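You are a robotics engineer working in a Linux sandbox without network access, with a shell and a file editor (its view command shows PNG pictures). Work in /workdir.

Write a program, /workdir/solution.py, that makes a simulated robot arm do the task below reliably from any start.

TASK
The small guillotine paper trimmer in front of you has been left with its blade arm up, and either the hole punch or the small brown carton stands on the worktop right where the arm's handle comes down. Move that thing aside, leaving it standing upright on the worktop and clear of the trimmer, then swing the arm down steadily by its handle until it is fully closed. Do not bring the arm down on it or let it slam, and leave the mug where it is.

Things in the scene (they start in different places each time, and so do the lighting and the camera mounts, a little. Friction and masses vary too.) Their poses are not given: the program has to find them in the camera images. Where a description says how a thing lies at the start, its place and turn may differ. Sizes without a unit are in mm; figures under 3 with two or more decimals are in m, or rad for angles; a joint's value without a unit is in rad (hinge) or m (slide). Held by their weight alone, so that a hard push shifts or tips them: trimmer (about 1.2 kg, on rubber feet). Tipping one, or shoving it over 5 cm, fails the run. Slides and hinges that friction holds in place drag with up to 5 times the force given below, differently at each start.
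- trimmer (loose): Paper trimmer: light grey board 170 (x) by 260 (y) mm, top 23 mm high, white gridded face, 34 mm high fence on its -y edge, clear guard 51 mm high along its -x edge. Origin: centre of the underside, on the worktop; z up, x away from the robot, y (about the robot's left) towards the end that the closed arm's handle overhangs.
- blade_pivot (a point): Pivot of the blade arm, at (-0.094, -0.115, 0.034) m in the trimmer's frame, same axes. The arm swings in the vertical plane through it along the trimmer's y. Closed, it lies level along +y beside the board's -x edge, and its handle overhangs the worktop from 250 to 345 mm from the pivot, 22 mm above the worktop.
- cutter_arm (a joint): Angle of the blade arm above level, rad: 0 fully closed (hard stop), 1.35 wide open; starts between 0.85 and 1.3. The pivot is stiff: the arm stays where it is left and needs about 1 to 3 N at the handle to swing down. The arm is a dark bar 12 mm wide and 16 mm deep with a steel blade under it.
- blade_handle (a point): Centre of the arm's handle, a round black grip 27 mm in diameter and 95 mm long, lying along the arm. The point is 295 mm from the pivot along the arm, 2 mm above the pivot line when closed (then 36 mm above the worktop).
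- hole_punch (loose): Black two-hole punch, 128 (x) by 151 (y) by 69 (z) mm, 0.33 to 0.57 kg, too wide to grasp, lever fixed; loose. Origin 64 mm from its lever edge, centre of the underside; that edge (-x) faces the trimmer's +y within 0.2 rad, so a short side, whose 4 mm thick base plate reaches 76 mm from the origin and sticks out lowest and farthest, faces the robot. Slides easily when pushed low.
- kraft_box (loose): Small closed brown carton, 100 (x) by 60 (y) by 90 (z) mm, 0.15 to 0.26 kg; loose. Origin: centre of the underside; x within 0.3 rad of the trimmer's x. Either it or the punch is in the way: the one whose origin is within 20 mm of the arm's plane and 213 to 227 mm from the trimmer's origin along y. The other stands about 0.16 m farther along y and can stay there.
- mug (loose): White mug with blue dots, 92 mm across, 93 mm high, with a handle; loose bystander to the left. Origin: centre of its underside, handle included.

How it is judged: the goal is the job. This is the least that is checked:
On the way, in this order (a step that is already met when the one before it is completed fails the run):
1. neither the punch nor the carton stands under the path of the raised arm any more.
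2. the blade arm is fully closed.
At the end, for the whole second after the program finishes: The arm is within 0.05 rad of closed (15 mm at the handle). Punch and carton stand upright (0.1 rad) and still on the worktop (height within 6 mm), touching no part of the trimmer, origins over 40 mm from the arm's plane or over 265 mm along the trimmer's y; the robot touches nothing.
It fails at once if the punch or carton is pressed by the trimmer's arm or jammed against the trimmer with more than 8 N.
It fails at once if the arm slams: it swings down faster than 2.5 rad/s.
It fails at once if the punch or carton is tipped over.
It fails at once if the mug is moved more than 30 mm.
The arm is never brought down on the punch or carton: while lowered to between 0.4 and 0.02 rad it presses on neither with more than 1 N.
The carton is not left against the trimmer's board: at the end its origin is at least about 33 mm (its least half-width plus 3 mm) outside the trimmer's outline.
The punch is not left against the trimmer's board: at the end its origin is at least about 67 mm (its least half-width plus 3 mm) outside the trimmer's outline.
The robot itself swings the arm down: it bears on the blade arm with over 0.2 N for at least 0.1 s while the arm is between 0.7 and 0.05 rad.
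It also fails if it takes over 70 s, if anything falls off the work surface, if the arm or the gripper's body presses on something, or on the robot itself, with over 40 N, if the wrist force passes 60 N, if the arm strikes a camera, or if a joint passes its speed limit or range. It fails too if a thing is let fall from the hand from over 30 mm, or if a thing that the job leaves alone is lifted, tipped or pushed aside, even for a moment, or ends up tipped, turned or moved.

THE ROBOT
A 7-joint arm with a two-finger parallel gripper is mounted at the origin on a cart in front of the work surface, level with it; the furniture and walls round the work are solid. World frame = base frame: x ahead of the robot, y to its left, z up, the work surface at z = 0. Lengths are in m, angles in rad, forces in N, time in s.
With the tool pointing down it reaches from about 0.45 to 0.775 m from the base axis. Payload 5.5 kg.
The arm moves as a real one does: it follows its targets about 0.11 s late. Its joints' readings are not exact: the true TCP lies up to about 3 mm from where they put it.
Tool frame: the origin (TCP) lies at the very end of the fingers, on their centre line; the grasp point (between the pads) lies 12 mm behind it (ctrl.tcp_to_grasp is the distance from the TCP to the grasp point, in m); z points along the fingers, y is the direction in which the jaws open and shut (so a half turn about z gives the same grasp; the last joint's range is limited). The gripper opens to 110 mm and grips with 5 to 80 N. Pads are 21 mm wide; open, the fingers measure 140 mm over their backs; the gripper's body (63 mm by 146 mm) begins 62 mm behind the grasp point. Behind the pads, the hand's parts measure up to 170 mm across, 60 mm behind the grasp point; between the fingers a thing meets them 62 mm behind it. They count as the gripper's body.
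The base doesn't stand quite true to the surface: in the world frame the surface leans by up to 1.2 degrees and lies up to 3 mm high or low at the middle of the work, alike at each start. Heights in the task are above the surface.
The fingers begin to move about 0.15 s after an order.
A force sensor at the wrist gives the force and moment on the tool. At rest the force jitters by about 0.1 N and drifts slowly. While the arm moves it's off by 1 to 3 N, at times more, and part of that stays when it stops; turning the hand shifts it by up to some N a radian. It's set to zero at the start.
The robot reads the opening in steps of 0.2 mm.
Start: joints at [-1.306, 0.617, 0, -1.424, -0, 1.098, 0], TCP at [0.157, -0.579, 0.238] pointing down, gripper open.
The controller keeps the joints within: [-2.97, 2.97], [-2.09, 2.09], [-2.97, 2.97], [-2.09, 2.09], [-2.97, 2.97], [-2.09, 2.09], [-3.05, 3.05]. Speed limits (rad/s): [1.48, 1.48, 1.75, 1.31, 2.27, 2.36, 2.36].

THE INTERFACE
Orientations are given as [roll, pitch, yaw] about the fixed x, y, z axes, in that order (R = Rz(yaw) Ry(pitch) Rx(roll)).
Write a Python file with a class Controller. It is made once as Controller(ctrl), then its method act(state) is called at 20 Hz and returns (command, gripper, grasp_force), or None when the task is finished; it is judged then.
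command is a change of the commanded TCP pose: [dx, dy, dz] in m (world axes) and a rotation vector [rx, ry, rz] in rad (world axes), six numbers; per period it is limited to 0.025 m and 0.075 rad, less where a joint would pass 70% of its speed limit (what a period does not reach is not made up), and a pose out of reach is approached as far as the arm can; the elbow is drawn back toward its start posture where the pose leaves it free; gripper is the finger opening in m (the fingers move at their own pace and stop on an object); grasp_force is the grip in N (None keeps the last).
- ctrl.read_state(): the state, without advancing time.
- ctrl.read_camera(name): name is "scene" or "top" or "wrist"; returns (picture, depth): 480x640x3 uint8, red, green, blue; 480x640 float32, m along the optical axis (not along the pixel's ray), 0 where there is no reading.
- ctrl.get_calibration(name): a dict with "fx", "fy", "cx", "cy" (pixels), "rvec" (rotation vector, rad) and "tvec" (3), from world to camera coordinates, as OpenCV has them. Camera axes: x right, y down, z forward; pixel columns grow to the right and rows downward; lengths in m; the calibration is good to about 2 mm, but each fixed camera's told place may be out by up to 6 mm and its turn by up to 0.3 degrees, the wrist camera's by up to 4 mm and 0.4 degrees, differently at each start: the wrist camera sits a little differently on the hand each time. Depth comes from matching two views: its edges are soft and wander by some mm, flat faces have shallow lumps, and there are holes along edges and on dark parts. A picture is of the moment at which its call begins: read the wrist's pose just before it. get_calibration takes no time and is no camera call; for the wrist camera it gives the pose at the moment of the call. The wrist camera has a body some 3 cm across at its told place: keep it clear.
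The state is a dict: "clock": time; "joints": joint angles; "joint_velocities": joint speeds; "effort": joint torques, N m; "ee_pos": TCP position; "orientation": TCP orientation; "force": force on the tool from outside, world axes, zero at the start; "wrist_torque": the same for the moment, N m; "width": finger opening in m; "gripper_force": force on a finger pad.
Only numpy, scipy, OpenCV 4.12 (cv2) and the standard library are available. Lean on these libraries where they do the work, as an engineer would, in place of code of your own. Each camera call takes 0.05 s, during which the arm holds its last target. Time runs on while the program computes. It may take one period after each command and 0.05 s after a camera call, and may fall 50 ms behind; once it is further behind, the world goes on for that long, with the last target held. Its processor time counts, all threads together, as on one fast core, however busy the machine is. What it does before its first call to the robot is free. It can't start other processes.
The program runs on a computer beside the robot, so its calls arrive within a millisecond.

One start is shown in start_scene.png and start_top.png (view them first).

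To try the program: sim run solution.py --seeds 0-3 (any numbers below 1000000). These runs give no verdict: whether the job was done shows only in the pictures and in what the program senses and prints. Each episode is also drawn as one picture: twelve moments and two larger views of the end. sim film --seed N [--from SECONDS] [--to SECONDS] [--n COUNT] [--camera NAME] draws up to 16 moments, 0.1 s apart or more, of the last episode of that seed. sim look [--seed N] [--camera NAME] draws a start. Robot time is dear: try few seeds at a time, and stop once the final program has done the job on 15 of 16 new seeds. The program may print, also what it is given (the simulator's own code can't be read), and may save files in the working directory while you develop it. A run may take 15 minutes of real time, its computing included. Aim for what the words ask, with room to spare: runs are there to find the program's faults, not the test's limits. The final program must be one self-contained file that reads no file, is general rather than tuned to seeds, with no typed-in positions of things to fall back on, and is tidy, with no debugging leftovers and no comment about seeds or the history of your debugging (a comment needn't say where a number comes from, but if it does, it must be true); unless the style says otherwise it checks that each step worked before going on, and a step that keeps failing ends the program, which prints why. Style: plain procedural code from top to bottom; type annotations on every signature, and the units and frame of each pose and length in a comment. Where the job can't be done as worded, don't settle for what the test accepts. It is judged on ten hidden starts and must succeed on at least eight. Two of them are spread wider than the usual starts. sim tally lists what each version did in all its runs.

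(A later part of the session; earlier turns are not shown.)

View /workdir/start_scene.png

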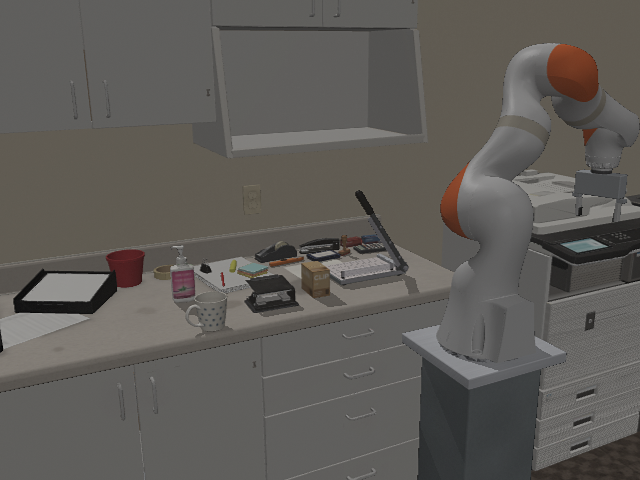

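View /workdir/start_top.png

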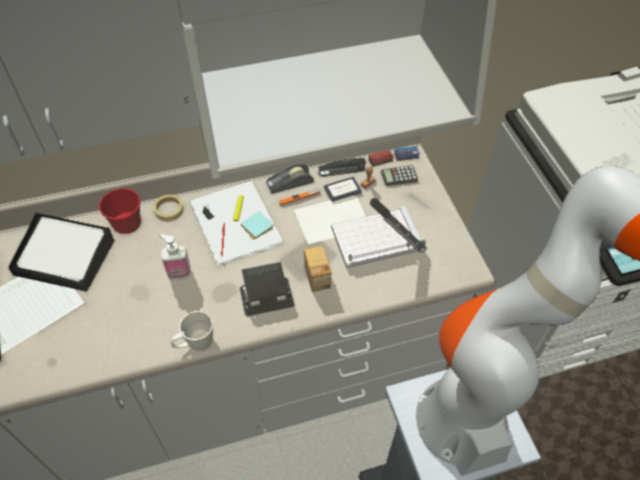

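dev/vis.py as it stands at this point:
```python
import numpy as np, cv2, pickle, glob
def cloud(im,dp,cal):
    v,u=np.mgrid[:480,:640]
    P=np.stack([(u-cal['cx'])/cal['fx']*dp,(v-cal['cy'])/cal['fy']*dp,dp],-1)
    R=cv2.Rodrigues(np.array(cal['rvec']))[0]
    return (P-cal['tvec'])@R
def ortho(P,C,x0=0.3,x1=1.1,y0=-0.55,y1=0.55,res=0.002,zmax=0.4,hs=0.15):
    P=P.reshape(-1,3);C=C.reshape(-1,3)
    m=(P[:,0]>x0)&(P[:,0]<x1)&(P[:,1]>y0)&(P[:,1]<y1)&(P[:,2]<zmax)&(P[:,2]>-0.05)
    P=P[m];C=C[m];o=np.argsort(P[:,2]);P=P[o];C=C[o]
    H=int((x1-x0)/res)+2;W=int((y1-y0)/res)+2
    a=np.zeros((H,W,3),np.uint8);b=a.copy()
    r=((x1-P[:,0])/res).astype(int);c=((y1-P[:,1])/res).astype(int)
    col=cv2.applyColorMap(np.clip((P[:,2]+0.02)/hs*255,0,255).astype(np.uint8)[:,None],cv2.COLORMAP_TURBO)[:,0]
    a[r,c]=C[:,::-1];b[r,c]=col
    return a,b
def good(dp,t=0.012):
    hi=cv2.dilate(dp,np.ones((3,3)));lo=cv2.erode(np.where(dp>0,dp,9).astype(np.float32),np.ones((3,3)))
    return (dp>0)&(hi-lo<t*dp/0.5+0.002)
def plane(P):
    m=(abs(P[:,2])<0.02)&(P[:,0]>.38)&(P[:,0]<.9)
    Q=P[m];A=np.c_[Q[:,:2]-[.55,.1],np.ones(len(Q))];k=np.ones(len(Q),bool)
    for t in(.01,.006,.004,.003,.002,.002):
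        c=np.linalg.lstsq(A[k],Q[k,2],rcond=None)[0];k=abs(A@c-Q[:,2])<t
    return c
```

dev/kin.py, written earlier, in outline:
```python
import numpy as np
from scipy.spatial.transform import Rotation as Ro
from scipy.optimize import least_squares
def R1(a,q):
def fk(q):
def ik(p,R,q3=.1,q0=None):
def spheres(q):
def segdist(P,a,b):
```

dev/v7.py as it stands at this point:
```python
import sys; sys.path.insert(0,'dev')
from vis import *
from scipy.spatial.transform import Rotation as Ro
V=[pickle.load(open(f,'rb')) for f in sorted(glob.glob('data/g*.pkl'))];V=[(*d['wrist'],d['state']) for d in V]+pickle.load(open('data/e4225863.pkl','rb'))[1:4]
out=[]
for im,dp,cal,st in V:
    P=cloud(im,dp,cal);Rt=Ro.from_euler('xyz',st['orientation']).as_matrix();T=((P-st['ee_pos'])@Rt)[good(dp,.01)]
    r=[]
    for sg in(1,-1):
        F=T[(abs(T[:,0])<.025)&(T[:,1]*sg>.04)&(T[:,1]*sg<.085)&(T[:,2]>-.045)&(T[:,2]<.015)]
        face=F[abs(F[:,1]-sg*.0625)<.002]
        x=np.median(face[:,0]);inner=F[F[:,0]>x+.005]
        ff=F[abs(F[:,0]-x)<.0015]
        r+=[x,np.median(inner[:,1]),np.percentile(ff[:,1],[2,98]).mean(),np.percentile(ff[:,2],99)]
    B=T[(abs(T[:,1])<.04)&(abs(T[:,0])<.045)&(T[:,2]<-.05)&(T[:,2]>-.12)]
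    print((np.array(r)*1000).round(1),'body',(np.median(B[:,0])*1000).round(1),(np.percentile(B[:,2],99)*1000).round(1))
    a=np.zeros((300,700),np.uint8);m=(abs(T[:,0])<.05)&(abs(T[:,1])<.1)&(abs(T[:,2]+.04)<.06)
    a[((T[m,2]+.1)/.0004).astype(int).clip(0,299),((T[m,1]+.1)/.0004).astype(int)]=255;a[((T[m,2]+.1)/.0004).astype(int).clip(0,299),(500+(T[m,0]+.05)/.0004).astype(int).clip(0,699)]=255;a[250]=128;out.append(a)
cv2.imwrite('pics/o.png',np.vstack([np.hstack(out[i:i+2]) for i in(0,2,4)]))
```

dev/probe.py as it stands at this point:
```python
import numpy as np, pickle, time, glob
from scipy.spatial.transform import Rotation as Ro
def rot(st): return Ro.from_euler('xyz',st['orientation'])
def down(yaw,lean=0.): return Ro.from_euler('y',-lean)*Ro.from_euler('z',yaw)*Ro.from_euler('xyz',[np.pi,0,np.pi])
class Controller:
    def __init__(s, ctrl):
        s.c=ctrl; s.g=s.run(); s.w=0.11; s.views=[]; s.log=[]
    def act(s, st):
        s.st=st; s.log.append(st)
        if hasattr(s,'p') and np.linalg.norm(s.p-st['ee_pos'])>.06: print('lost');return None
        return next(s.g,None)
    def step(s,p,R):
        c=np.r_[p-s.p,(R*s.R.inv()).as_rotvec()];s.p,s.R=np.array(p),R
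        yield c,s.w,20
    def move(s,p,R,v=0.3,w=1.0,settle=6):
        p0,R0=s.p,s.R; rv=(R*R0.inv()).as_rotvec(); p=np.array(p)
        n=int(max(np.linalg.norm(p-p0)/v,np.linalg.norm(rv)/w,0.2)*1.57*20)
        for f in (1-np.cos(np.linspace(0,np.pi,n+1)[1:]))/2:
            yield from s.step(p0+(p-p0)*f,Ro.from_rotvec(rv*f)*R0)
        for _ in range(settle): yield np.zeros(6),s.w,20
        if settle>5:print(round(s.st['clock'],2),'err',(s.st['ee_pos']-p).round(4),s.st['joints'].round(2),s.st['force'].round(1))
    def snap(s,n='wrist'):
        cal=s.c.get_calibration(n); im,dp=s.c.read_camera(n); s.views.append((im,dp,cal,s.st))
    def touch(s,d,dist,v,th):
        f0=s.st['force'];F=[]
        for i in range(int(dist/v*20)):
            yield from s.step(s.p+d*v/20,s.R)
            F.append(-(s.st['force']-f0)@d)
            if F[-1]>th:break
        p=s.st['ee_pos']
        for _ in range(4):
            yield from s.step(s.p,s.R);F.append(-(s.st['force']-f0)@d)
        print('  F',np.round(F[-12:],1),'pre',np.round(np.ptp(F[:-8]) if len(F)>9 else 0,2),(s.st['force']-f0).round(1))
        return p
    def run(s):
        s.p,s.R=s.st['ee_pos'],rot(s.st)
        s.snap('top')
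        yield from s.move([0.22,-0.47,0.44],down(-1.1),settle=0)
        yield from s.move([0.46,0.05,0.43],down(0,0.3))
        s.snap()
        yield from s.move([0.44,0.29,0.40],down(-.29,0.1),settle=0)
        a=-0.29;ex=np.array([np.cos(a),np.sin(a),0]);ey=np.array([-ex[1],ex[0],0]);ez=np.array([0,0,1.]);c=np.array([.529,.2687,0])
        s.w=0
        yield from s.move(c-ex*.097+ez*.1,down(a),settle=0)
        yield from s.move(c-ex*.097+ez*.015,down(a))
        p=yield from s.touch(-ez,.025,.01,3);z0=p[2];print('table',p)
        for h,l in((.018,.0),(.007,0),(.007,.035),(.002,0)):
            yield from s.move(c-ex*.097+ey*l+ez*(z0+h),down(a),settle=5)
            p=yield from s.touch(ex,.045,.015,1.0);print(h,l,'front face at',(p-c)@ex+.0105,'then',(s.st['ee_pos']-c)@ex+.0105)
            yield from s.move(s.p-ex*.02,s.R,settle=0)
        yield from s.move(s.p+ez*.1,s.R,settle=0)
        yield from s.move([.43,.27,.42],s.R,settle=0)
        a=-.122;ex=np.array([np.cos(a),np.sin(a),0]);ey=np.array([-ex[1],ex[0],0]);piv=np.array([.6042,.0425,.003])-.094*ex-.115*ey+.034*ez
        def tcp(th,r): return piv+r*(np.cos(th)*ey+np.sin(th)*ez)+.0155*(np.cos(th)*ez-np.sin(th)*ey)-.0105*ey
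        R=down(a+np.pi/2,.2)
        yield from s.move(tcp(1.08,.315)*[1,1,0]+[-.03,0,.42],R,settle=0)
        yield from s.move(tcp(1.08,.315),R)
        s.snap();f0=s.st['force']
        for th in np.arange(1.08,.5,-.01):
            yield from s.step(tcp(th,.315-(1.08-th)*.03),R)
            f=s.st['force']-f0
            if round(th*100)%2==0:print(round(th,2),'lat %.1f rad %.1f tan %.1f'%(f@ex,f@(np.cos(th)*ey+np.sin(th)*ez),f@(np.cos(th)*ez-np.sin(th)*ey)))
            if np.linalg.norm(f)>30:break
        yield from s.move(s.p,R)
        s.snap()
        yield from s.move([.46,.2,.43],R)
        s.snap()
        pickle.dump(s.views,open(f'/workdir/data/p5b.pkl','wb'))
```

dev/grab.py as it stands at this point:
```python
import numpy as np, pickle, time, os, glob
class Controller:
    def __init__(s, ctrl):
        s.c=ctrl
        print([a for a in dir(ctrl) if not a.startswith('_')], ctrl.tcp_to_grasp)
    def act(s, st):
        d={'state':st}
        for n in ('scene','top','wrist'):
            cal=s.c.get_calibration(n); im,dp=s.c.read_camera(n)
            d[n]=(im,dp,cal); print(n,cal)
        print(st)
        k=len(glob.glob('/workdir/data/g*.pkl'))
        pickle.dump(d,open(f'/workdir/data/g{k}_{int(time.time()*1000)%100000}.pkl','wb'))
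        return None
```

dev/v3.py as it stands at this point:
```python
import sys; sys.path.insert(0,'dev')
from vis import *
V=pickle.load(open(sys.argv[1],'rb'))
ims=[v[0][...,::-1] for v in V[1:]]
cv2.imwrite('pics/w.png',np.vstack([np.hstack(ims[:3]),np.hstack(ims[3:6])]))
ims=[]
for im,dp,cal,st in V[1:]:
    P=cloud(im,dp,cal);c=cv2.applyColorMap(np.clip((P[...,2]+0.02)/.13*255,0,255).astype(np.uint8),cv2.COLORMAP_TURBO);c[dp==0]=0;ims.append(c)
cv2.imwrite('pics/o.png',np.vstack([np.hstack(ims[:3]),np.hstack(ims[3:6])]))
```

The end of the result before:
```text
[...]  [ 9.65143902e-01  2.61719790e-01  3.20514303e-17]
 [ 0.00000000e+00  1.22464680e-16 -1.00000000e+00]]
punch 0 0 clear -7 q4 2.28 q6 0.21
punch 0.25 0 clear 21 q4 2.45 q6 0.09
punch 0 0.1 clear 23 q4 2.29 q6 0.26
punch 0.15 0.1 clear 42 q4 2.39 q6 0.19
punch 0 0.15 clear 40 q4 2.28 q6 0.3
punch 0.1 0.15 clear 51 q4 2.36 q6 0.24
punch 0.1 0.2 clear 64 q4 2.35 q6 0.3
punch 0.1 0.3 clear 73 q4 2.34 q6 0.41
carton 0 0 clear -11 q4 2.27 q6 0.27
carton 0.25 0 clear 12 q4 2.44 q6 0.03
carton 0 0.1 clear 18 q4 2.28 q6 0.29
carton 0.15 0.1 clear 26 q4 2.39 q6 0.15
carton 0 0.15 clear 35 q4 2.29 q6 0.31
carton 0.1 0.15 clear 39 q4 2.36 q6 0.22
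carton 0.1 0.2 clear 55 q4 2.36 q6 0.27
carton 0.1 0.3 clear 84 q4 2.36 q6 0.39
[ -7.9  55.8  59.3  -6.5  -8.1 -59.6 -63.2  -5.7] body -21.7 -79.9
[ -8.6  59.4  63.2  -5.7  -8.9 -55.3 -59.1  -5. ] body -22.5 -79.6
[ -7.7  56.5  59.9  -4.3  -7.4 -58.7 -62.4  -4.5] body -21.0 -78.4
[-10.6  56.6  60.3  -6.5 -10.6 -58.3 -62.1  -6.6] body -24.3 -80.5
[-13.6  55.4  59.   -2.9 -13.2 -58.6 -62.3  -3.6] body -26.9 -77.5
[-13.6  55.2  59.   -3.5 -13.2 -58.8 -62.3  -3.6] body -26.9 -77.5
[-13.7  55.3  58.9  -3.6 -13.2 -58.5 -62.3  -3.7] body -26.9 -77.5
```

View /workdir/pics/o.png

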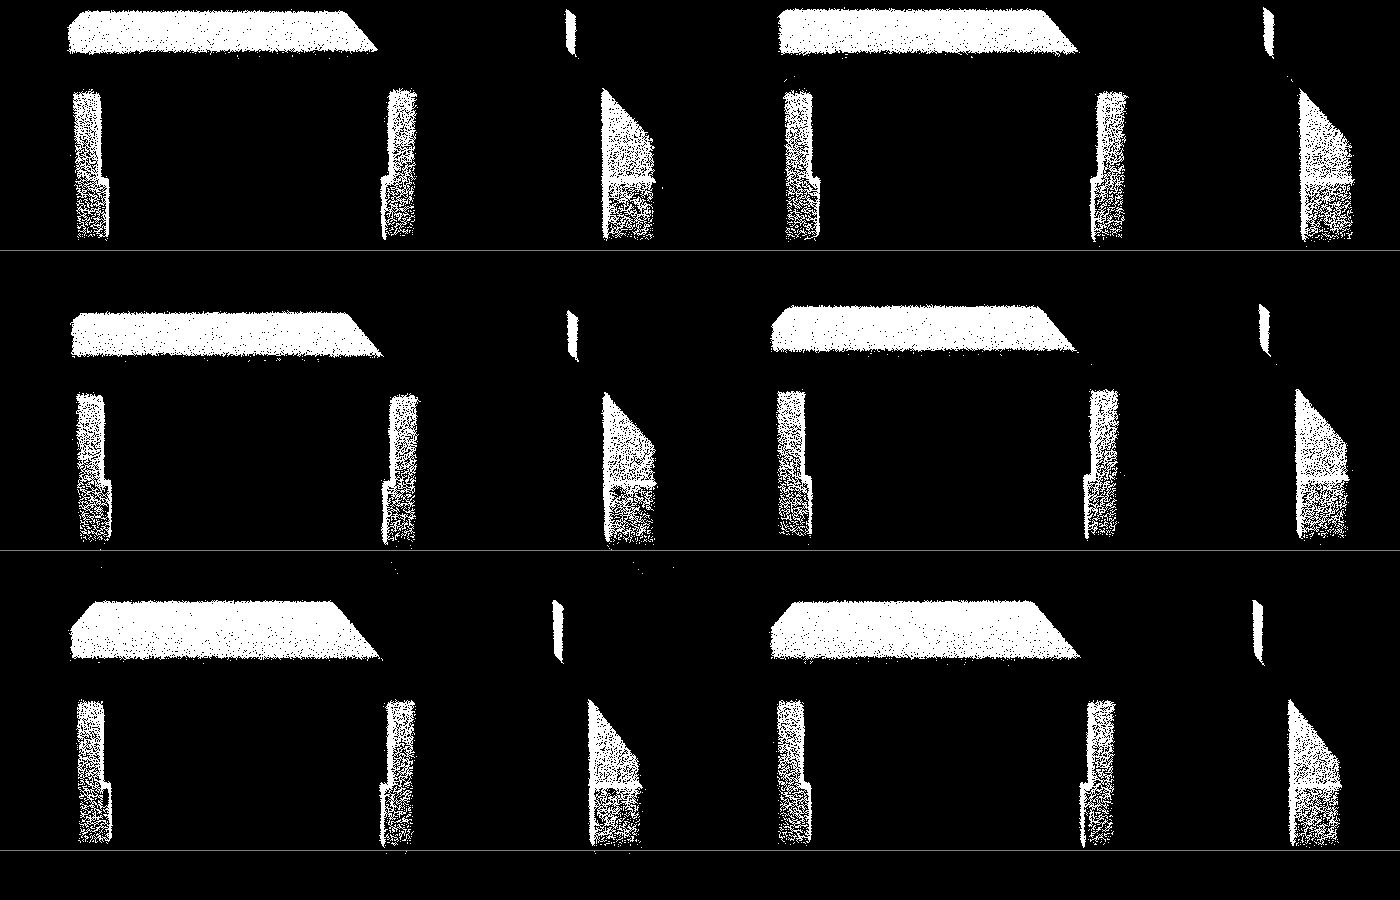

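```bash
cd /workdir; cat > solution.py <<'E'
"""Push the punch or carton out from under a paper trimmer's arm, then close the arm.

The wrist camera surveys the worktop from above. Two spread fingers slide the thing in
the way along the lane beside the board, away from the robot. The shut fingertips then
press the handle down its arc until the stop is felt. A new survey checks each step.

Units: m, rad, N, s. A pose is a 4x4 matrix that takes local points to its parent frame.
Frames:
  world    the robot's base: x ahead, y left, z up.
  worktop  the world frame, tilted and raised so that the measured surface is z = 0.
  trimmer  centre of the board's underside: x away from the robot, y towards the handle.
  thing    centre of the punch's or carton's underside, z up.
  tool     at the fingertips: z along the fingers, y along the jaws' travel.
A placement is a thing's (x, y, yaw) in the trimmer frame.
"""

from dataclasses import dataclass
from typing import Any, Generator, Iterable

import cv2
import numpy as np
from scipy.optimize import least_squares
from scipy.spatial.transform import Rotation

Array = np.ndarray
Order = tuple[Array, float, float]  # change of pose (m, rad; world), opening (m), grip (N)
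Steps = Generator[Order, None, Any]

# The robot.
PERIOD = 0.05  # s
SHOULDER = np.array([0.0, 0.0, 0.36])  # m, world
TCP_TO_WRIST = 0.284  # m, back along the tool's z
LEAST_REACH = 0.425  # m, shoulder to wrist, a little short of the elbow's limit
FINGER_HALF_WIDTH = 0.0105  # m, along the tool's x
OPEN = 0.11  # m, between the pads
GRIP = 20.0  # N
POINTING_DOWN = Rotation.from_euler("y", np.pi)  # jaws along y, camera on the +x side

# The trimmer; m, trimmer frame.
BOARD = np.array([[-0.085, -0.130], [0.085, 0.130]])  # low and high corner
PIVOT = np.array([-0.094, -0.115, 0.034])
HANDLE_RADIUS = 0.0135
HANDLE_SPAN = (0.261, 0.329)  # its straight part, from the pivot along the arm
HANDLE_RISE = 0.002  # its axis above the pivot line
LANE_Y = 0.23  # where the handle's end comes down, beside the board

# The punch and the carton; low and high corners in m, thing frame. The punch's top is
# its lever, which rises towards -x and overhangs the base plate there.
TOP_HEIGHTS = {"punch": (0.052, 0.074), "carton": (0.083, 0.097)}  # m above the worktop
TOPS = {"punch": np.array([[-0.064, -0.062], [0.051, 0.062]]),
        "carton": np.array([[-0.050, -0.030], [0.050, 0.030]])}
BASES = {"punch": np.array([[-0.043, -0.076], [0.064, 0.076]]),
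         "carton": TOPS["carton"]}

# Looking: above the raised arm and in front of the wall shelf.
VIEW_X, VIEW_Z = 0.46, 0.43  # m, TCP, world
VIEW_LEAN = 0.3  # rad, hand's back towards the robot
FIRST_VIEW_Y = 0.12  # m, TCP, world; the camera then covers the whole work area
SHELF_BERTH = 0.11  # m, from the tool's axis to the shelf's edge

# Pushing.
PUSH_OPENINGS = {"punch": 0.076, "carton": 0.022}  # m, between the pads
PUSH_HEIGHT = 0.035  # m, TCP above the worktop; the gripper's body then clears the carton
HOVER_HEIGHT = 0.13  # m, TCP above the worktop
STANDOFF = 0.025  # m, between fingers and thing before the push
PUSH_ROLL = 0.15  # rad, hand's back towards +y, which keeps the wrist off the raised handle
PUSH_LEAN = 0.08  # rad, hand's back towards the robot, so that the fingertips lead
PUSH_SPEED = 0.03  # m/s
PUSH_FORCE_LIMIT = 6.0  # N
AMPLE_GAP = 0.03  # m, room round the thing beyond which more is not sought
LEAST_HANDLE_GAP = 0.008  # m, between a thing and the handle's path
LEAST_BOARD_GAP = 0.004  # m, between a thing and the board

# Swinging.
PRESS_SPAN = (0.318, 0.276)  # m from the pivot: the point pressed at first and at last
RUN_UP = 0.10  # rad, above the arm's angle, where the fingers start
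SWING_RATE = 0.22  # rad/s
SEATING_RATE = 0.018  # rad/s, onto the stop
SEATING_ANGLE = 0.06  # rad, either side of closed, within which the stop is looked for
SEATING_FORCE = 4.0  # N, over the pivot's drag
SWING_FORCE_LIMIT = 28.0  # N
CLOSED_ANGLE = 0.025  # rad

# Travelling.
TRAVEL_SPEED = 0.25  # m/s, mean
CAREFUL_SPEED = 0.10  # m/s, mean
TURN_RATE = 0.7  # rad/s, mean
BUMP_FORCE = 12.0  # N
LARGEST_LAG = 0.075  # m, between the commanded and the true TCP
ATTEMPTS = 3


class TaskFailure(Exception):
    """A step could not be done; the message says why."""


@dataclass
class Robot:
    ctrl: Any
    state: dict[str, Any]
    target: Array  # commanded tool pose, world
    opening: float = OPEN  # m, commanded


@dataclass
class Survey:
    trimmer: Array  # pose, world
    arm_angle: float  # rad
    things: dict[str, Array]  # placements of those seen standing upright
    raised: Array  # (n, 2) points of whatever stands on the worktop; m, trimmer frame


# ---------------------------------------------------------------- geometry

def make_pose(position: Any, rotation: Rotation) -> Array:
    """Pose from a position (m) and a rotation, both in the parent frame."""
    pose = np.eye(4)
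    pose[:3, :3], pose[:3, 3] = rotation.as_matrix(), position
    return pose


def rotation_of(pose: Array) -> Rotation:
    return Rotation.from_matrix(pose[:3, :3])


def to_local(pose: Array, points: Array) -> Array:
    """Points (..., 3; m) of the pose's parent frame, in the pose's own frame."""
    return (points - pose[:3, 3]) @ pose[:3, :3]


def pose_change(start: Array, end: Array) -> Array:
    """Shift (m) and rotation vector (rad) from start to end, in their parent's axes."""
    turn = rotation_of(end) * rotation_of(start).inv()
    return np.concatenate([end[:3, 3] - start[:3, 3], turn.as_rotvec()])


def turned(points: Array, angle: float) -> Array:
    """Plane points (..., 2; m) turned anticlockwise about the origin by angle (rad)."""
    cos, sin = np.cos(angle), np.sin(angle)
    return points @ np.array([[cos, sin], [-sin, cos]])


def off_square(angle: float) -> float:
    """What is left of angle (rad) after the nearest whole number of quarter turns."""
    return (angle + np.pi / 4) % (np.pi / 2) - np.pi / 4


def outline(box: Array, placement: Array) -> Array:
    """Points (n, 2; m, trimmer frame) round a box (m, thing frame) at a placement."""
    (x0, y0), (x1, y1) = box
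    corners = np.array([[x0, y0], [x1, y0], [x1, y1], [x0, y1]])
    points = np.linspace(corners, np.roll(corners, 1, axis=0), 40).reshape(-1, 2)
    return turned(points, placement[2]) + placement[:2]


def distances(box: Array, placement: Array, points: Array) -> Array:
    """Distance (m, negative inside) of points (n, 2; trimmer frame) from a placed box."""
    local = turned(points - placement[:2], -placement[2])
    outside = np.maximum(box[0] - local, local - box[1])
    return np.linalg.norm(outside.clip(min=0), axis=1) + outside.max(axis=1).clip(max=0)


def arm_axes(angle: float) -> tuple[Array, Array]:
    """Unit vectors along and above the blade arm at angle (rad); trimmer frame."""
    cos, sin = np.cos(angle), np.sin(angle)
    return np.array([0.0, cos, sin]), np.array([0.0, -sin, cos])


# ---------------------------------------------------------------- seeing

def tool_pose(state: dict[str, Any]) -> Array:
    """The measured tool pose, world."""
    return make_pose(state["ee_pos"], Rotation.from_euler("xyz", state["orientation"]))


def read_cloud(ctrl: Any, camera: str) -> tuple[Array, Array]:
    """A point (m, world) per pixel, and a mask that leaves out holes and depth edges."""
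    calibration = ctrl.get_calibration(camera)
    _, depth = ctrl.read_camera(camera)
    rows, columns = np.indices(depth.shape)
    points = np.dstack([(columns - calibration["cx"]) / calibration["fx"] * depth,
                        (rows - calibration["cy"]) / calibration["fy"] * depth, depth])
    world_in_camera = make_pose(calibration["tvec"], Rotation.from_rotvec(calibration["rvec"]))
    window = np.ones((3, 3), np.uint8)
    farthest = cv2.dilate(depth, window)
    nearest = cv2.erode(np.where(depth > 0, depth, farthest), window)
    sound = (depth > 0) & (farthest - nearest < 0.002 + 0.022 * depth)
    return to_local(world_in_camera, points), sound


def find_shelf_edge(ctrl: Any) -> Array:
    """The lower front edge, (x, z) in m, world, of the shelf that overhangs the work."""
    points, sound = read_cloud(ctrl, "top")
    x, y, z = points[sound].T
    overhead = (x > 0.4) & (x < 0.9) & (np.abs(y - FIRST_VIEW_Y) < 0.3) & (z > 0.42) & (z < 0.6)
    if overhead.sum() < 500:
        raise TaskFailure("the top camera does not show the shelf over the worktop")
    margin = np.array([0.005, 0.025])  # m: the camera's error, and the shelf's unseen thickness
    return np.array([np.percentile(x[overhead], 1), np.median(z[overhead])]) - margin


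def camera_error(points: Array) -> Array:
    """How far (m, tool frame) the open fingers in points (n, 3; tool frame) are out of place."""
    x, y, z = points.T
    near = (np.abs(x) < 0.025) & (z > -0.045) & (z < -0.01)
    fingers = [near & (np.abs(side * y - 0.0625) < 0.02) for side in (1, -1)]
    if min(finger.sum() for finger in fingers) < 100:
        raise TaskFailure("the wrist camera does not show the open fingers")
    near_face = np.percentile(x[fingers[0] | fingers[1]], 25)
    middle = np.mean([np.median(y[finger]) for finger in fingers])
    return np.array([near_face + FINGER_HALF_WIDTH, middle, 0.0])


def fit_worktop(points: Array) -> Array:
    """The worktop's pose, world, from points (n, 3; m, world)."""
    points = points[np.abs(points[:, 2]) < 0.02][::10]
    if len(points) < 1000:
        raise TaskFailure("the worktop is not in view")
    terms = np.column_stack([points[:, :2], np.ones(len(points))])
    inliers = np.ones(len(points), bool)
    for tolerance in (0.008, 0.005, 0.004, 0.003, 0.002, 0.002, 0.002):  # m
        plane = np.linalg.lstsq(terms[inliers], points[inliers, 2], rcond=None)[0]
        inliers = np.abs(terms @ plane - points[:, 2]) < tolerance
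    return make_pose([0.0, 0.0, plane[2]], Rotation.from_rotvec([plane[1], -plane[0], 0.0]))


def patches(points: Array, sound: Array, heights: tuple[float, float]) -> list[Array]:
    """Connected patches (n, 3; m) of a picture's points between two heights, largest first."""
    mask = sound & (points[..., 2] > heights[0]) & (points[..., 2] < heights[1])
    _, labels, stats, _ = cv2.connectedComponentsWithStats(mask.astype(np.uint8))
    areas = stats[1:, cv2.CC_STAT_AREA]
    return [points[labels == index + 1] for index in np.argsort(-areas) if areas[index] > 800]


def fit_rectangle(patch: Array) -> tuple[Array, Array, float]:
    """Centre (m), x and y size (m) and yaw (rad, within 45 degrees) of a patch's outline."""
    angle = cv2.minAreaRect(patch[:, :2].astype(np.float32))[2]
    yaw = off_square(np.radians(angle))
    low, high = np.percentile(turned(patch[:, :2], -yaw), [0.3, 99.7], axis=0)
    return turned((low + high) / 2, yaw), high - low, yaw


def far_edge(along: Array, across: Array) -> Array:
    """A patch's edge on the high side of across, as (along, across) points; m."""
    starts = np.arange(along.min() + 0.01, along.max() - 0.015, 0.005)
    strips = [(along >= start) & (along < start + 0.005) for start in starts]
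    return np.array([(along[s].mean(), across[s].max()) for s in strips if s.any()], np.float32)


def find_board(points: Array, sound: Array) -> Array:
    """The trimmer's pose, worktop frame, from a picture's points (m, worktop frame).

    It is taken from the board's +x and +y edges, which have no guard, fence or arm on them.
    """
    for patch in patches(points, sound, (0.019, 0.028)):
        _, size, yaw = fit_rectangle(patch)
        if not (0.08 < size[0] < 0.2 and 0.2 < size[1] < 0.28):
            continue
        x, y = turned(patch[:, :2], -yaw).T
        dy, dx = cv2.fitLine(far_edge(y, x), cv2.DIST_L1, 0, 1e-4, 1e-4).ravel()[:2]
        yaw -= np.arctan(dx / dy)
        x, y = turned(patch[:, :2], -yaw).T
        corner = np.array([np.median(far_edge(y, x)[:, 1]), np.median(far_edge(x, y)[:, 1])])
        return make_pose([*turned(corner - BOARD[1], yaw), 0.0], Rotation.from_euler("z", yaw))
    raise TaskFailure("the trimmer's board was not found")


def find_arm_angle(points: Array, eye: Array) -> float:
    """The blade arm's angle (rad) from points (n, 3) seen from eye; m, trimmer frame."""
    spokes = points - PIVOT
    reach = np.hypot(spokes[:, 1], spokes[:, 2])
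    near = ((np.abs(spokes[:, 0]) < 0.018) & (reach > HANDLE_SPAN[0]) & (reach < 0.355)
            & (spokes[:, 1] > 0) & (spokes[:, 2] > -0.005))
    angles = np.arctan2(spokes[:, 2], spokes[:, 1])
    if np.sum(near & (angles > 0.3)) > 100:  # raised: leave out whatever stands under it
        near &= angles > 0.3
    if near.sum() < 100:
        raise TaskFailure("the trimmer's handle was not found")
    skin = spokes[near]
    sight = np.median(skin, axis=0) + PIVOT - eye
    core = np.median(skin, axis=0) + HANDLE_RADIUS * sight / np.linalg.norm(sight)

    def misfit(guess: Array) -> Array:
        """Distances (m) from the handle's skin, for an angle (rad) and a shift in x (m)."""
        along, above = arm_axes(guess[0])
        axis = np.outer((skin @ along).clip(*HANDLE_SPAN), along) + HANDLE_RISE * above
        return np.linalg.norm(skin - axis - [guess[1], 0, 0], axis=1) - HANDLE_RADIUS

    fit = least_squares(misfit, [np.arctan2(core[2], core[1]), 0.0], loss="soft_l1", f_scale=0.002)
    if abs(fit.x[1]) > 0.01:
        raise TaskFailure("the handle is not in the plane that the board's edges give")
    return float(fit.x[0])


def find_things(points: Array, sound: Array) -> dict[str, Array]:
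    """Placements of the upright punch and carton in a picture's points (m, trimmer frame)."""
    things = {}
    for name, top in TOPS.items():
        for patch in patches(points, sound, TOP_HEIGHTS[name]):
            centre, size, yaw = fit_rectangle(patch)
            if np.abs(np.sort(size) - np.sort(top[1] - top[0])).max() > 0.015:
                continue
            if name == "punch":  # its x runs down the lever's slope
                terms = np.column_stack([patch[:, :2], np.ones(len(patch))])
                slope = np.linalg.lstsq(terms, patch[:, 2], rcond=None)[0]
                downhill = np.arctan2(-slope[1], -slope[0])
                yaw = downhill + off_square(yaw - downhill)
            elif size[0] < size[1]:
                yaw += np.pi / 2
            things[name] = np.array([*(centre - turned(top.mean(axis=0), yaw)), yaw])
            break
    return things


def measure(ctrl: Any) -> Survey:
    """Find everything in one wrist picture; the hand must be at rest with its jaws open."""
    tool = tool_pose(ctrl.read_state())
    calibration = ctrl.get_calibration("wrist")
    eye = Rotation.from_rotvec(calibration["rvec"]).inv().apply(-np.asarray(calibration["tvec"]))
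    points, sound = read_cloud(ctrl, "wrist")
    points -= tool[:3, :3] @ camera_error(to_local(tool, points[sound]))
    sound &= points[..., 2] < tool[2, 3] - 0.03  # below the hand
    worktop = fit_worktop(points[sound])
    trimmer = worktop @ find_board(to_local(worktop, points), sound)
    points = to_local(trimmer, points)
    standing = sound & (points[..., 2] > 0.007) & (points[..., 2] < 0.12)
    standing = cv2.morphologyEx(standing.astype(np.uint8), cv2.MORPH_OPEN, np.ones((3, 3)))
    return Survey(trimmer, find_arm_angle(points[sound], to_local(trimmer, eye)),
                  find_things(points, sound), points[standing > 0][::4, :2])


# ---------------------------------------------------------------- planning

def handle_gap(name: str, placement: Array) -> float:
    """Room (m, negative if none) between a placed thing and the ground the handle sweeps."""
    swept = np.array([[PIVOT[0] - HANDLE_RADIUS, PIVOT[1]], [PIVOT[0] + HANDLE_RADIUS, LANE_Y]])
    edge = np.vstack([outline(BASES[name], placement), outline(TOPS[name], placement)])
    return float(distances(swept, np.zeros(3), edge).min())


def board_gap(name: str, placement: Array) -> float:
    """Room (m, negative if none) between a placed thing's base and the board."""
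    return float(distances(BOARD, np.zeros(3), outline(BASES[name], placement)).min())


def is_clear(name: str, placement: Array) -> bool:
    return (handle_gap(name, placement) > LEAST_HANDLE_GAP
            and board_gap(name, placement) > LEAST_BOARD_GAP)


def choose_goal(survey: Survey, name: str) -> Array:
    """The placement, square to the board, that leaves the thing most room on its way and at rest."""
    start = survey.things[name]
    from_thing = np.minimum(distances(BASES[name], start, survey.raised),
                            distances(TOPS[name], start, survey.raised))
    obstacles = np.vstack([survey.raised[(from_thing > 0.012) & (from_thing < 0.2)],
                           outline(BOARD, np.zeros(3))])
    yaw = start[2] - off_square(start[2])
    rear = outline(BASES[name], np.array([0.0, 0.0, yaw]))[:, 0].min()
    options = []
    for gap in np.arange(0.015, AMPLE_GAP + 0.006, 0.005):  # m, left beside the handle
        x = max(PIVOT[0] + HANDLE_RADIUS + gap - rear, start[0] + 0.02)
        for drift in np.linspace(-0.2, 0.3, 11):  # sideways per unit forward
            goal = np.array([x, start[1] + drift * (x - start[0]), yaw])
            room = min(distances(BASES[name], start + share * (goal - start), obstacles).min()
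                       for share in (0.5, 0.75, 1.0))
            score = min(room, gap, AMPLE_GAP) + 0.05 * (gap - abs(goal[1] - LANE_Y))
            options.append((score, room, goal))
    _, room, goal = max(options, key=lambda option: option[0])
    if room < 0.002:
        raise TaskFailure(f"there is no free lane to push the {name} along")
    return goal


def pushing_pose(trimmer: Array, name: str, placement: Array, back: float, height: float) -> Array:
    """Tool pose, world, with the fingers back (m) from a placed thing, at height (m).

    Close to the base the hand leans outward as far as the elbow's limit requires.
    """
    heading = off_square(placement[2])
    rear = outline(TOPS[name], np.array([0.0, 0.0, placement[2] - heading]))[:, 0].min()
    tip = placement[:2] + turned(np.array([rear - FINGER_HALF_WIDTH - back, 0.0]), heading)
    position = (trimmer @ [*tip, height, 1.0])[:3]
    angles = [(heading, -PUSH_ROLL, -lean) for lean in np.linspace(PUSH_LEAN, -0.35, 120)]
    rotations = rotation_of(trimmer) * Rotation.from_euler("ZXY", angles) * POINTING_DOWN
    wrists = position - rotations.apply([0.0, 0.0, TCP_TO_WRIST])
    reachable = np.linalg.norm(wrists - SHOULDER, axis=1) > LEAST_REACH
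    if not reachable.any():
        raise TaskFailure(f"the {name} is too close to the robot to be pushed")
    return make_pose(position, rotations[int(reachable.argmax())])


def pressing_pose(trimmer: Array, shelf_edge: Array, angle: float, reach: float) -> Array:
    """Tool pose, world, with the shut fingertips' edge across the top of the handle.

    The arm is at angle (rad) and is touched at reach (m) from the pivot. The hand leans
    towards the robot as far as it must to pass shelf_edge ((x, z); m, world).
    """
    along, above = arm_axes(angle)
    core = (trimmer @ [*(PIVOT + reach * along + HANDLE_RISE * above), 1.0])[:3]
    ahead, up = shelf_edge - core[[0, 2]] - [0.0, HANDLE_RADIUS]
    lean = np.arctan2(up, ahead) - np.arccos(min(SHELF_BERTH / np.hypot(ahead, up), 1.0))
    rotation = (rotation_of(trimmer) * Rotation.from_euler("YZ", [-max(lean, 0.0), np.pi / 2])
                * POINTING_DOWN)
    tool_x, tool_y, _ = rotation.as_matrix().T
    normal = np.cross(trimmer[:3, :3] @ along, tool_y)
    contact = core + HANDLE_RADIUS * normal / np.linalg.norm(normal)
    return make_pose(contact + FINGER_HALF_WIDTH * tool_x, rotation)


def viewing_pose(y: float, turn: float = 0.0) -> Array:
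    """Tool pose, world, high over the worktop at y (m), turned (rad) about the fingers."""
    rotation = Rotation.from_euler("YZ", [-VIEW_LEAN, turn]) * POINTING_DOWN
    return make_pose([VIEW_X, y, VIEW_Z], rotation)


def lane_y(trimmer: Array) -> float:
    """The world y (m) from which the raised handle hides nothing in the lane."""
    return float((trimmer @ [PIVOT[0], LANE_Y + 0.02, 0.0, 1.0])[1])


# ---------------------------------------------------------------- moving

def step(robot: Robot, pose: Array) -> Steps:
    """Command a tool pose (world) for one period."""
    change = pose_change(robot.target, pose)
    robot.target = pose
    yield change, robot.opening, GRIP
    if np.linalg.norm(robot.state["ee_pos"] - pose[:3, 3]) > LARGEST_LAG:
        raise TaskFailure("the arm does not follow its commands")


def hold(robot: Robot, seconds: float) -> Steps:
    for _ in range(round(seconds / PERIOD)):
        yield from step(robot, robot.target)


def eased_shares(seconds: float) -> Array:
    """The share of a motion done after each period, starting and ending at rest."""
    count = int(max(seconds, 0.3) / PERIOD) + 1
    return (1 - np.cos(np.linspace(0, np.pi, count + 1)[1:])) / 2


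def follow(robot: Robot, poses: Iterable[Array], force_limit: float) -> Steps:
    """Go through tool poses (world). Past force_limit (N), back off and return False."""
    tare = robot.state["force"]
    trail = [robot.target]
    for pose in poses:
        yield from step(robot, pose)
        if np.linalg.norm(robot.state["force"] - tare) > force_limit:
            for earlier in trail[:-12:-2]:
                yield from step(robot, earlier)
            return False
        trail.append(pose)
    return True


def glide(robot: Robot, goal: Array, speed: float) -> Steps:
    """Command a straight move through free space to a tool pose (world) at speed (m/s)."""
    start = robot.target
    shift, turn = np.split(pose_change(start, goal), 2)
    seconds = max(np.linalg.norm(shift) / speed, np.linalg.norm(turn) / TURN_RATE)
    poses = (make_pose(start[:3, 3] + share * shift,
                       Rotation.from_rotvec(share * turn) * rotation_of(start))
             for share in eased_shares(seconds))
    if not (yield from follow(robot, poses, BUMP_FORCE)):
        raise TaskFailure("the hand bumped into something")


def move(robot: Robot, goal: Array, speed: float = TRAVEL_SPEED) -> Steps:
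    """Glide to a tool pose (world) at speed (m/s) and make sure of having arrived."""
    for _ in range(ATTEMPTS):
        yield from glide(robot, goal, speed)
        yield from hold(robot, 0.3)
        reached = tool_pose(robot.state)
        shift, turn = np.split(pose_change(reached, goal), 2)
        if np.linalg.norm(shift) < 0.002 and np.linalg.norm(turn) < 0.02:
            return
        robot.target = reached
    raise TaskFailure(f"the hand cannot reach {goal[:3, 3].round(3)}")


def await_jaws(robot: Robot) -> Steps:
    """Wait until the jaws are at the commanded opening."""
    for _ in range(round(3.0 / PERIOD)):
        if abs(robot.state["width"] - robot.opening) < 0.002:
            return
        yield from hold(robot, PERIOD)
    raise TaskFailure("the jaws do not reach their opening")


# ---------------------------------------------------------------- the job

def look(robot: Robot, y: float) -> Steps:
    """Return a Survey made from above world y (m), shifting a little if a picture fails."""
    robot.opening = OPEN
    trouble = ""
    for shift in (0.0, 0.05, -0.05):  # m
        yield from move(robot, viewing_pose(y + shift))
        yield from await_jaws(robot)
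        try:
            return measure(robot.ctrl)
        except TaskFailure as failure:
            trouble = str(failure)
    raise TaskFailure(trouble)


def look_for_things(robot: Robot, trimmer: Array) -> Steps:
    """Return a Survey, made from above the lane, in which punch and carton both stand upright."""
    for shift in (0.0, 0.06, 0.12):  # m
        survey = yield from look(robot, lane_y(trimmer) + shift)
        if len(survey.things) == len(TOPS):
            return survey
    missing = " or ".join(name for name in TOPS if name not in survey.things)
    raise TaskFailure(f"no upright {missing} is to be seen")


def push_aside(robot: Robot, survey: Survey, name: str) -> Steps:
    """Slide a thing along the lane, squaring it to the board, and withdraw upward."""
    trimmer, start, goal = survey.trimmer, survey.things[name], choose_goal(survey, name)
    hover = pushing_pose(trimmer, name, start, STANDOFF, HOVER_HEIGHT)
    behind = pushing_pose(trimmer, name, start, STANDOFF, PUSH_HEIGHT)
    length = np.linalg.norm(goal[:2] - start[:2])
    travels = eased_shares((STANDOFF + length) / PUSH_SPEED) * (STANDOFF + length) - STANDOFF
    stroke = [pushing_pose(trimmer, name, start + max(travel, 0.0) / length * (goal - start),
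                           max(-travel, 0.0), PUSH_HEIGHT) for travel in travels]

    robot.opening = PUSH_OPENINGS[name]
    yield from glide(robot, hover, TRAVEL_SPEED)
    yield from await_jaws(robot)
    yield from move(robot, behind, CAREFUL_SPEED)
    if not (yield from follow(robot, stroke, PUSH_FORCE_LIMIT)):
        print(f"The {name} resisted, so the push was cut short.")
    yield from glide(robot, behind, CAREFUL_SPEED)
    yield from glide(robot, hover, CAREFUL_SPEED)
    yield from glide(robot, viewing_pose(lane_y(trimmer)), TRAVEL_SPEED)


def swing_down(robot: Robot, survey: Survey, shelf_edge: Array) -> Steps:
    """Press the handle down its arc until the stop is felt, then lift off it.

    The fingertips slide inward along the handle as it sinks. Their friction then pulls
    towards the pivot, which holds the trimmer down on its feet when the pivot is stiff.
    """
    first = angle = survey.arm_angle + RUN_UP
    start = pressing_pose(survey.trimmer, shelf_edge, first, PRESS_SPAN[0])
    robot.opening = 0.0
    yield from glide(robot, viewing_pose(start[1, 3], np.pi / 2), TRAVEL_SPEED)
    yield from await_jaws(robot)
    yield from move(robot, start, CAREFUL_SPEED)

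    tare = robot.state["force"]
    drags, rate = [0.0], 0.0  # N, upward on the hand; rad/s
    while angle > -SEATING_ANGLE:
        rate = min(rate + 0.03, SWING_RATE, max(2.0 * (angle - 0.015), SEATING_RATE))
        angle -= rate * PERIOD
        reach = np.interp(angle, [0.0, first], PRESS_SPAN[::-1])
        yield from step(robot, pressing_pose(survey.trimmer, shelf_edge, angle, reach))
        force = robot.state["force"] - tare
        if np.linalg.norm(force) > SWING_FORCE_LIMIT:
            print("The blade arm resisted, so the swing was cut short.")
            break
        if angle > SEATING_ANGLE:
            drags.append(force[2])
        elif force[2] > np.median(drags[-10:]) + SEATING_FORCE:
            break

    for lift in (0.004, 0.010, 0.018, 0.028):  # rad
        yield from step(robot, pressing_pose(survey.trimmer, shelf_edge, angle + lift, reach))
    yield from hold(robot, 0.2)
    lifted = pressing_pose(survey.trimmer, shelf_edge, min(angle + 0.25, first), reach)
    yield from glide(robot, lifted, CAREFUL_SPEED)
    yield from glide(robot, viewing_pose(lifted[1, 3], np.pi / 2), TRAVEL_SPEED)


def in_the_way(survey: Survey) -> list[str]:
    return [name for name, placement in survey.things.items() if not is_clear(name, placement)]


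def do_job(robot: Robot) -> Steps:
    shelf_edge = find_shelf_edge(robot.ctrl)
    raised = robot.target.copy()
    raised[:3, 3] = [*(0.85 * raised[:2, 3]), VIEW_Z]  # m, world: up, and a little towards the base
    yield from glide(robot, raised, TRAVEL_SPEED)
    survey = yield from look(robot, FIRST_VIEW_Y)
    survey = yield from look_for_things(robot, survey.trimmer)

    for _ in range(ATTEMPTS):
        if not in_the_way(survey):
            break
        yield from push_aside(robot, survey, in_the_way(survey)[0])
        survey = yield from look_for_things(robot, survey.trimmer)
    if in_the_way(survey):
        raise TaskFailure(f"the {in_the_way(survey)[0]} is still not clear of the trimmer")

    for _ in range(ATTEMPTS):
        yield from swing_down(robot, survey, shelf_edge)
        survey = yield from look_for_things(robot, survey.trimmer)
        if in_the_way(survey):
            raise TaskFailure(f"the {in_the_way(survey)[0]} is no longer clear of the trimmer")
        if survey.arm_angle < CLOSED_ANGLE:
            print(f"Done: the blade arm is closed ({survey.arm_angle:.3f} rad).")
            return
    raise TaskFailure(f"the blade arm is still {survey.arm_angle:.2f} rad open")


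class Controller:
    """Hands out the job's orders, one per period."""

    def __init__(self, ctrl: Any) -> None:
        state = ctrl.read_state()
        self.robot = Robot(ctrl, state, tool_pose(state))
        self.orders = do_job(self.robot)

    def act(self, state: dict[str, Any]) -> Order | None:
        self.robot.state = state
        try:
            return next(self.orders, None)
        except TaskFailure as failure:
            print(f"Stopped: {failure}.")
            return None
E
cat > dev/off1.py <<'E'
import sys,time; sys.path.insert(0,'dev');sys.path.insert(0,'.')
from vis import *
import solution as S
class C:
    def __init__(s,v):s.v=v
    def read_state(s):return s.v[3]
    def get_calibration(s,n):return s.v[2]
    def read_camera(s,n):return s.v[0],s.v[1]
ls=S.least_squares
def ls2(*a,**k):
    r=ls(*a,**k);print('   fit',r.x.round(4),len(r.fun),r.fun.std().round(4));return r
S.least_squares=ls2
ce=S.camera_error
def ce2(p):
    r=ce(p);print('   cam',r.round(4));return r
S.camera_error=ce2
if __name__=='__main__':
  V=pickle.load(open('data/e4225863.pkl','rb'));W=pickle.load(open('data/p5b.pkl','rb'))
  print(S.find_shelf_edge(C(V[0])))
  for f in sorted(glob.glob('data/g*.pkl')):
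    d=pickle.load(open(f,'rb'));P,s=S.read_cloud(C(d['wrist']),'');S.camera_error(S.to_local(S.tool_pose(d['state']),P[s]));print(S.find_shelf_edge(C(d['top'])))
  for v in V[1:4]+W[1:2]:
    t=time.process_time();s=S.measure(C(v));print(time.process_time()-t,s.trimmer[:3,3].round(4),S.rotation_of(s.trimmer).as_rotvec().round(4),s.arm_angle,s.things)
    for n in S.in_the_way(s):
        t=time.process_time();g=S.choose_goal(s,n);print(n,S.board_gap(n,s.things[n]),g,S.handle_gap(n,g),S.board_gap(n,g),time.process_time()-t)
E
python3 dev/off1.py
```

```text
[0.61134766 0.43869257]
   cam [ 0.0027 -0.002   0.    ]
[0.61439741 0.44463437]
   cam [0.0019 0.002  0.    ]
[0.60643379 0.44106664]
   cam [ 0.0031 -0.0011  0.    ]
[0.61201255 0.45275175]
   cam [ 0.0001 -0.0008  0.    ]
[0.61470176 0.44399934]
   cam [-0.0027 -0.0017  0.    ]
   fit [0.9634 0.0037] 2607 0.0014
0.46256368299999995 [0.5998 0.04   0.0023] [ 0.0073 -0.0062 -0.129 ] 0.963360030398912 {}
   cam [-0.0027 -0.0017  0.    ]
   fit [0.9636 0.004 ] 1392 0.0018
0.4414668329999998 [0.5991 0.0429 0.0022] [ 0.0096 -0.0061 -0.1179] 0.9635797526129793 {'punch': array([-0.10186954,  0.220906  ,  2.95681588]), 'carton': array([-0.10721206,  0.38963464, -0.17109891])}
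punch 0.00829946377966817 [0.0035     0.23144296 3.14159265] 0.020000000000000004 0.025442957427149082 0.15050623600000002
   cam [-0.0027 -0.0017  0.    ]
   fit [0.9641 0.003 ] 1381 0.0017
0.3327393550000002 [0.5994 0.0425 0.0022] [ 0.0096 -0.0061 -0.1248] 0.9640746120705274 {'punch': array([-0.10489269,  0.22002493,  2.92862672]), 'carton': array([-0.10953629,  0.38980344, -0.16688766])}
punch 0.006653426344821661 [-1.50000000e-03  2.30364198e-01  3.14159265e+00] 0.015 0.024364198332318066 0.17928659400000058
   cam [-0.0027 -0.0017  0.    ]
   fit [0.9603 0.0035] 1951 0.0019
0.3524724930000005 [0.6    0.041  0.0023] [ 0.0083 -0.0065 -0.1176] 0.9603094541192889 {'punch': array([-0.10324092,  0.2193149 ,  2.9631068 ]), 'carton': array([-0.10683251,  0.38959094, -0.11608493])}
punch 0.0068880524114181 [-1.50000000e-03  2.34576033e-01  3.14159265e+00] 0.015 0.02857603298868089 0.18307392300000025
```

```bash
cd /workdir; python3 - <<'E'
s=open('solution.py').read()
s=s.replace("""        return make_pose([*turned(corner - BOARD[1], yaw), 0.0], Rotation.from_euler("z", yaw))
""","""        origin = turned(corner + EDGE_LOSS - BOARD[1], yaw)
        return make_pose([*origin, 0.0], Rotation.from_euler("z", yaw))
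""")
s=s.replace("""SHELF_BERTH =""","""EDGE_LOSS = 0.003  # m, of the board's rim, lost with the soft depth edges
SHELF_BERTH =""")
open('solution.py','w').write(s)
E
cat > dev/off2.py <<'E'
from off1 import *
def draw(s):
    a=np.zeros((500,800,3),np.uint8);px=lambda p:(((.25-p[:,0])*1000).astype(int).clip(0,499),((.6-p[:,1])*1000).astype(int).clip(0,799))
    a[px(s.raised)]=255;a[px(S.outline(S.BOARD,np.zeros(3)))]=(0,255,0)
    for n,p in s.things.items():
        a[px(S.outline(S.BASES[n],p))]=(0,0,255);a[px(S.outline(S.TOPS[n],p))]=(255,0,255)
    for n in S.in_the_way(s):
        g=S.choose_goal(s,n);a[px(S.outline(S.BASES[n],g))]=(0,255,255)
    return cv2.dilate(a,np.ones((2,2)))
if __name__=='__main__':
    V=pickle.load(open('data/e4225863.pkl','rb'))
    cv2.imwrite('pics/o.png',np.hstack([draw(S.measure(C(v))) for v in V[2:4]]))
E
python3 dev/off2.py
cat > dev/sweep.py <<'E'
import sys; sys.path.insert(0,'dev');sys.path.insert(0,'.')
from kin import *
import solution as S
from multiprocessing import Pool
def run(seed):
    g=np.random.default_rng(seed);u=lambda a,b:g.choice([a,b,g.uniform(a,b)])
    ox,oy,psi,th=u(.55,.64),u(-.15,.13),u(-.24,.12),u(.85,1.3)
    T=S.make_pose([ox,oy,0],Ro.from_euler('z',psi));name=g.choice(['punch','carton'])
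    pl=np.array([-.094+u(-.02,.02),u(.213,.227),u(-.2,.2)+np.pi if name=='punch' else u(-.3,.3)])
    sv=S.Survey(T,th,{name:pl},np.zeros((0,2)))
    rb=S.Robot(None,None,S.viewing_pose(S.lane_y(T)));poses=[]
    def go(gen,tag):
        while True:
            rb.state={'ee_pos':rb.target[:3,3],'orientation':S.rotation_of(rb.target).as_euler('xyz'),'force':np.zeros(3),'width':rb.opening}
            if next(gen,None) is None:break
            poses.append((rb.target,tag))
    try:go(S.push_aside(rb,sv,name),0);go(S.swing_down(rb,sv,np.array([.611,.444])),1)
    except S.TaskFailure as e:return (seed,str(e),ox,oy,psi,name)
    piv=(T@[*S.PIVOT,1])[:3];tip=piv+T[:3,:3]@[0,np.cos(th),np.sin(th)]*.329
    q=None;h=sh=9;q4=sp=q7=q5=0;w=0;hi=0
    for i,(p,tag) in list(enumerate(poses))[::3]:
        qn=ik(p[:3,3],p[:3,:3],.12,q)
        if q is not None:sp=max(sp,(abs(qn-q)/.15/[1.48,1.48,1.75,1.31,2.27,2.36,2.36]).max())
        q=qn;P,r=spheres(q);q4=max(q4,abs(q[3]));q7=max(q7,abs(q[6]));q5=max(q5,abs(q[4]))
        if tag==0:
            c=(segdist(P,piv,tip)-r).min()-.0135
            if c<h:h=c;hi=i
        c=shelf(P,r)
        if c<sh:sh=c;w=(tag,i)
    return (seed,h,sh,q4,q5,q7,sp,len(poses)*.05,w,hi,np.round([ox,oy,psi,th],2),str(name),pl.round(2))
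if __name__=='__main__':
    R=Pool(4).map(run,range(100))
    print([r for r in R if isinstance(r[1],str)]);R=[r for r in R if not isinstance(r[1],str)]
    for k,n,sg in((1,'handle',1),(2,'shelf',1),(3,'q4',-1),(4,'q5',-1),(5,'q7',-1),(6,'speed',-1),(7,'time',-1)):
        for r in sorted(R,key=lambda r:sg*r[k])[:3]:print(n,round(r[k],3),*r[8:])
E
OMP_NUM_THREADS=1 python3 dev/sweep.py
```

View /workdir/pics/o.png

```text
   cam [-0.0027 -0.0017  0.    ]
   fit [0.971  0.0011] 1390 0.0011
   cam [-0.0027 -0.0017  0.    ]
   fit [9.714e-01 1.000e-04] 1377 0.001
[(2, 'the carton is too close to the robot to be pushed', np.float64(0.55), np.float64(-0.15), np.float64(0.12), np.str_('carton'))]
handle 0.042 (1, 312) 45 [ 0.56 -0.15  0.12  0.85] punch [-0.11  0.22  3.34]
handle 0.043 (1, 336) 171 [ 0.64  0.13 -0.24  0.85] carton [-0.08  0.21  0.3 ]
handle 0.045 (1, 339) 72 [0.64 0.04 0.02 0.85] punch [-0.07  0.22  3.34]
shelf -0.016 (0, 177) 129 [ 0.64  0.07 -0.24  1.27] punch [-0.07  0.23  2.94]
shelf -0.012 (0, 21) 129 [ 0.64  0.13 -0.24  1.3 ] punch [-0.07  0.23  3.02]
shelf -0.005 (0, 174) 111 [ 0.64 -0.15 -0.24  1.3 ] punch [-0.07  0.22  2.94]
q4 2.276 (1, 384) 81 [0.64 0.13 0.12 1.3 ] punch [-0.09  0.22  3.34]
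q4 2.272 (1, 390) 90 [0.64 0.08 0.12 1.26] carton [-0.11  0.21  0.3 ]
q4 2.269 (1, 372) 90 [0.64 0.13 0.12 1.3 ] carton [-0.09  0.22  0.3 ]
q5 3.131 (1, 384) 102 [0.63 0.13 0.12 1.3 ] carton [-0.11  0.21  0.3 ]
q5 3.126 (1, 372) 90 [0.64 0.13 0.12 1.3 ] carton [-0.09  0.22  0.3 ]
q5 2.424 (1, 390) 90 [0.64 0.08 0.12 1.26] carton [-0.11  0.21  0.3 ]
q7 4.712 (1, 384) 102 [0.63 0.13 0.12 1.3 ] carton [-0.11  0.21  0.3 ]
q7 4.708 (1, 372) 90 [0.64 0.13 0.12 1.3 ] carton [-0.09  0.22  0.3 ]
q7 4.114 (1, 390) 90 [0.64 0.08 0.12 1.26] carton [-0.11  0.21  0.3 ]
speed 4.723 (1, 390) 90 [0.64 0.08 0.12 1.26] carton [-0.11  0.21  0.3 ]
speed 4.632 (1, 372) 90 [0.64 0.13 0.12 1.3 ] carton [-0.09  0.22  0.3 ]
speed 4.23 (1, 384) 81 [0.64 0.13 0.12 1.3 ] punch [-0.09  0.22  3.34]
time 29.8 (1, 408) 156 [ 0.64  0.13 -0.24  1.3 ] punch [-0.11  0.22  3.34]
time 29.55 (1, 405) 153 [ 0.64  0.13 -0.24  1.3 ] punch [-0.11  0.23  3.15]
time 29.55 (1, 303) 42 [ 0.55 -0.09  0.12  1.3 ] punch [-0.11  0.23  3.34]
```

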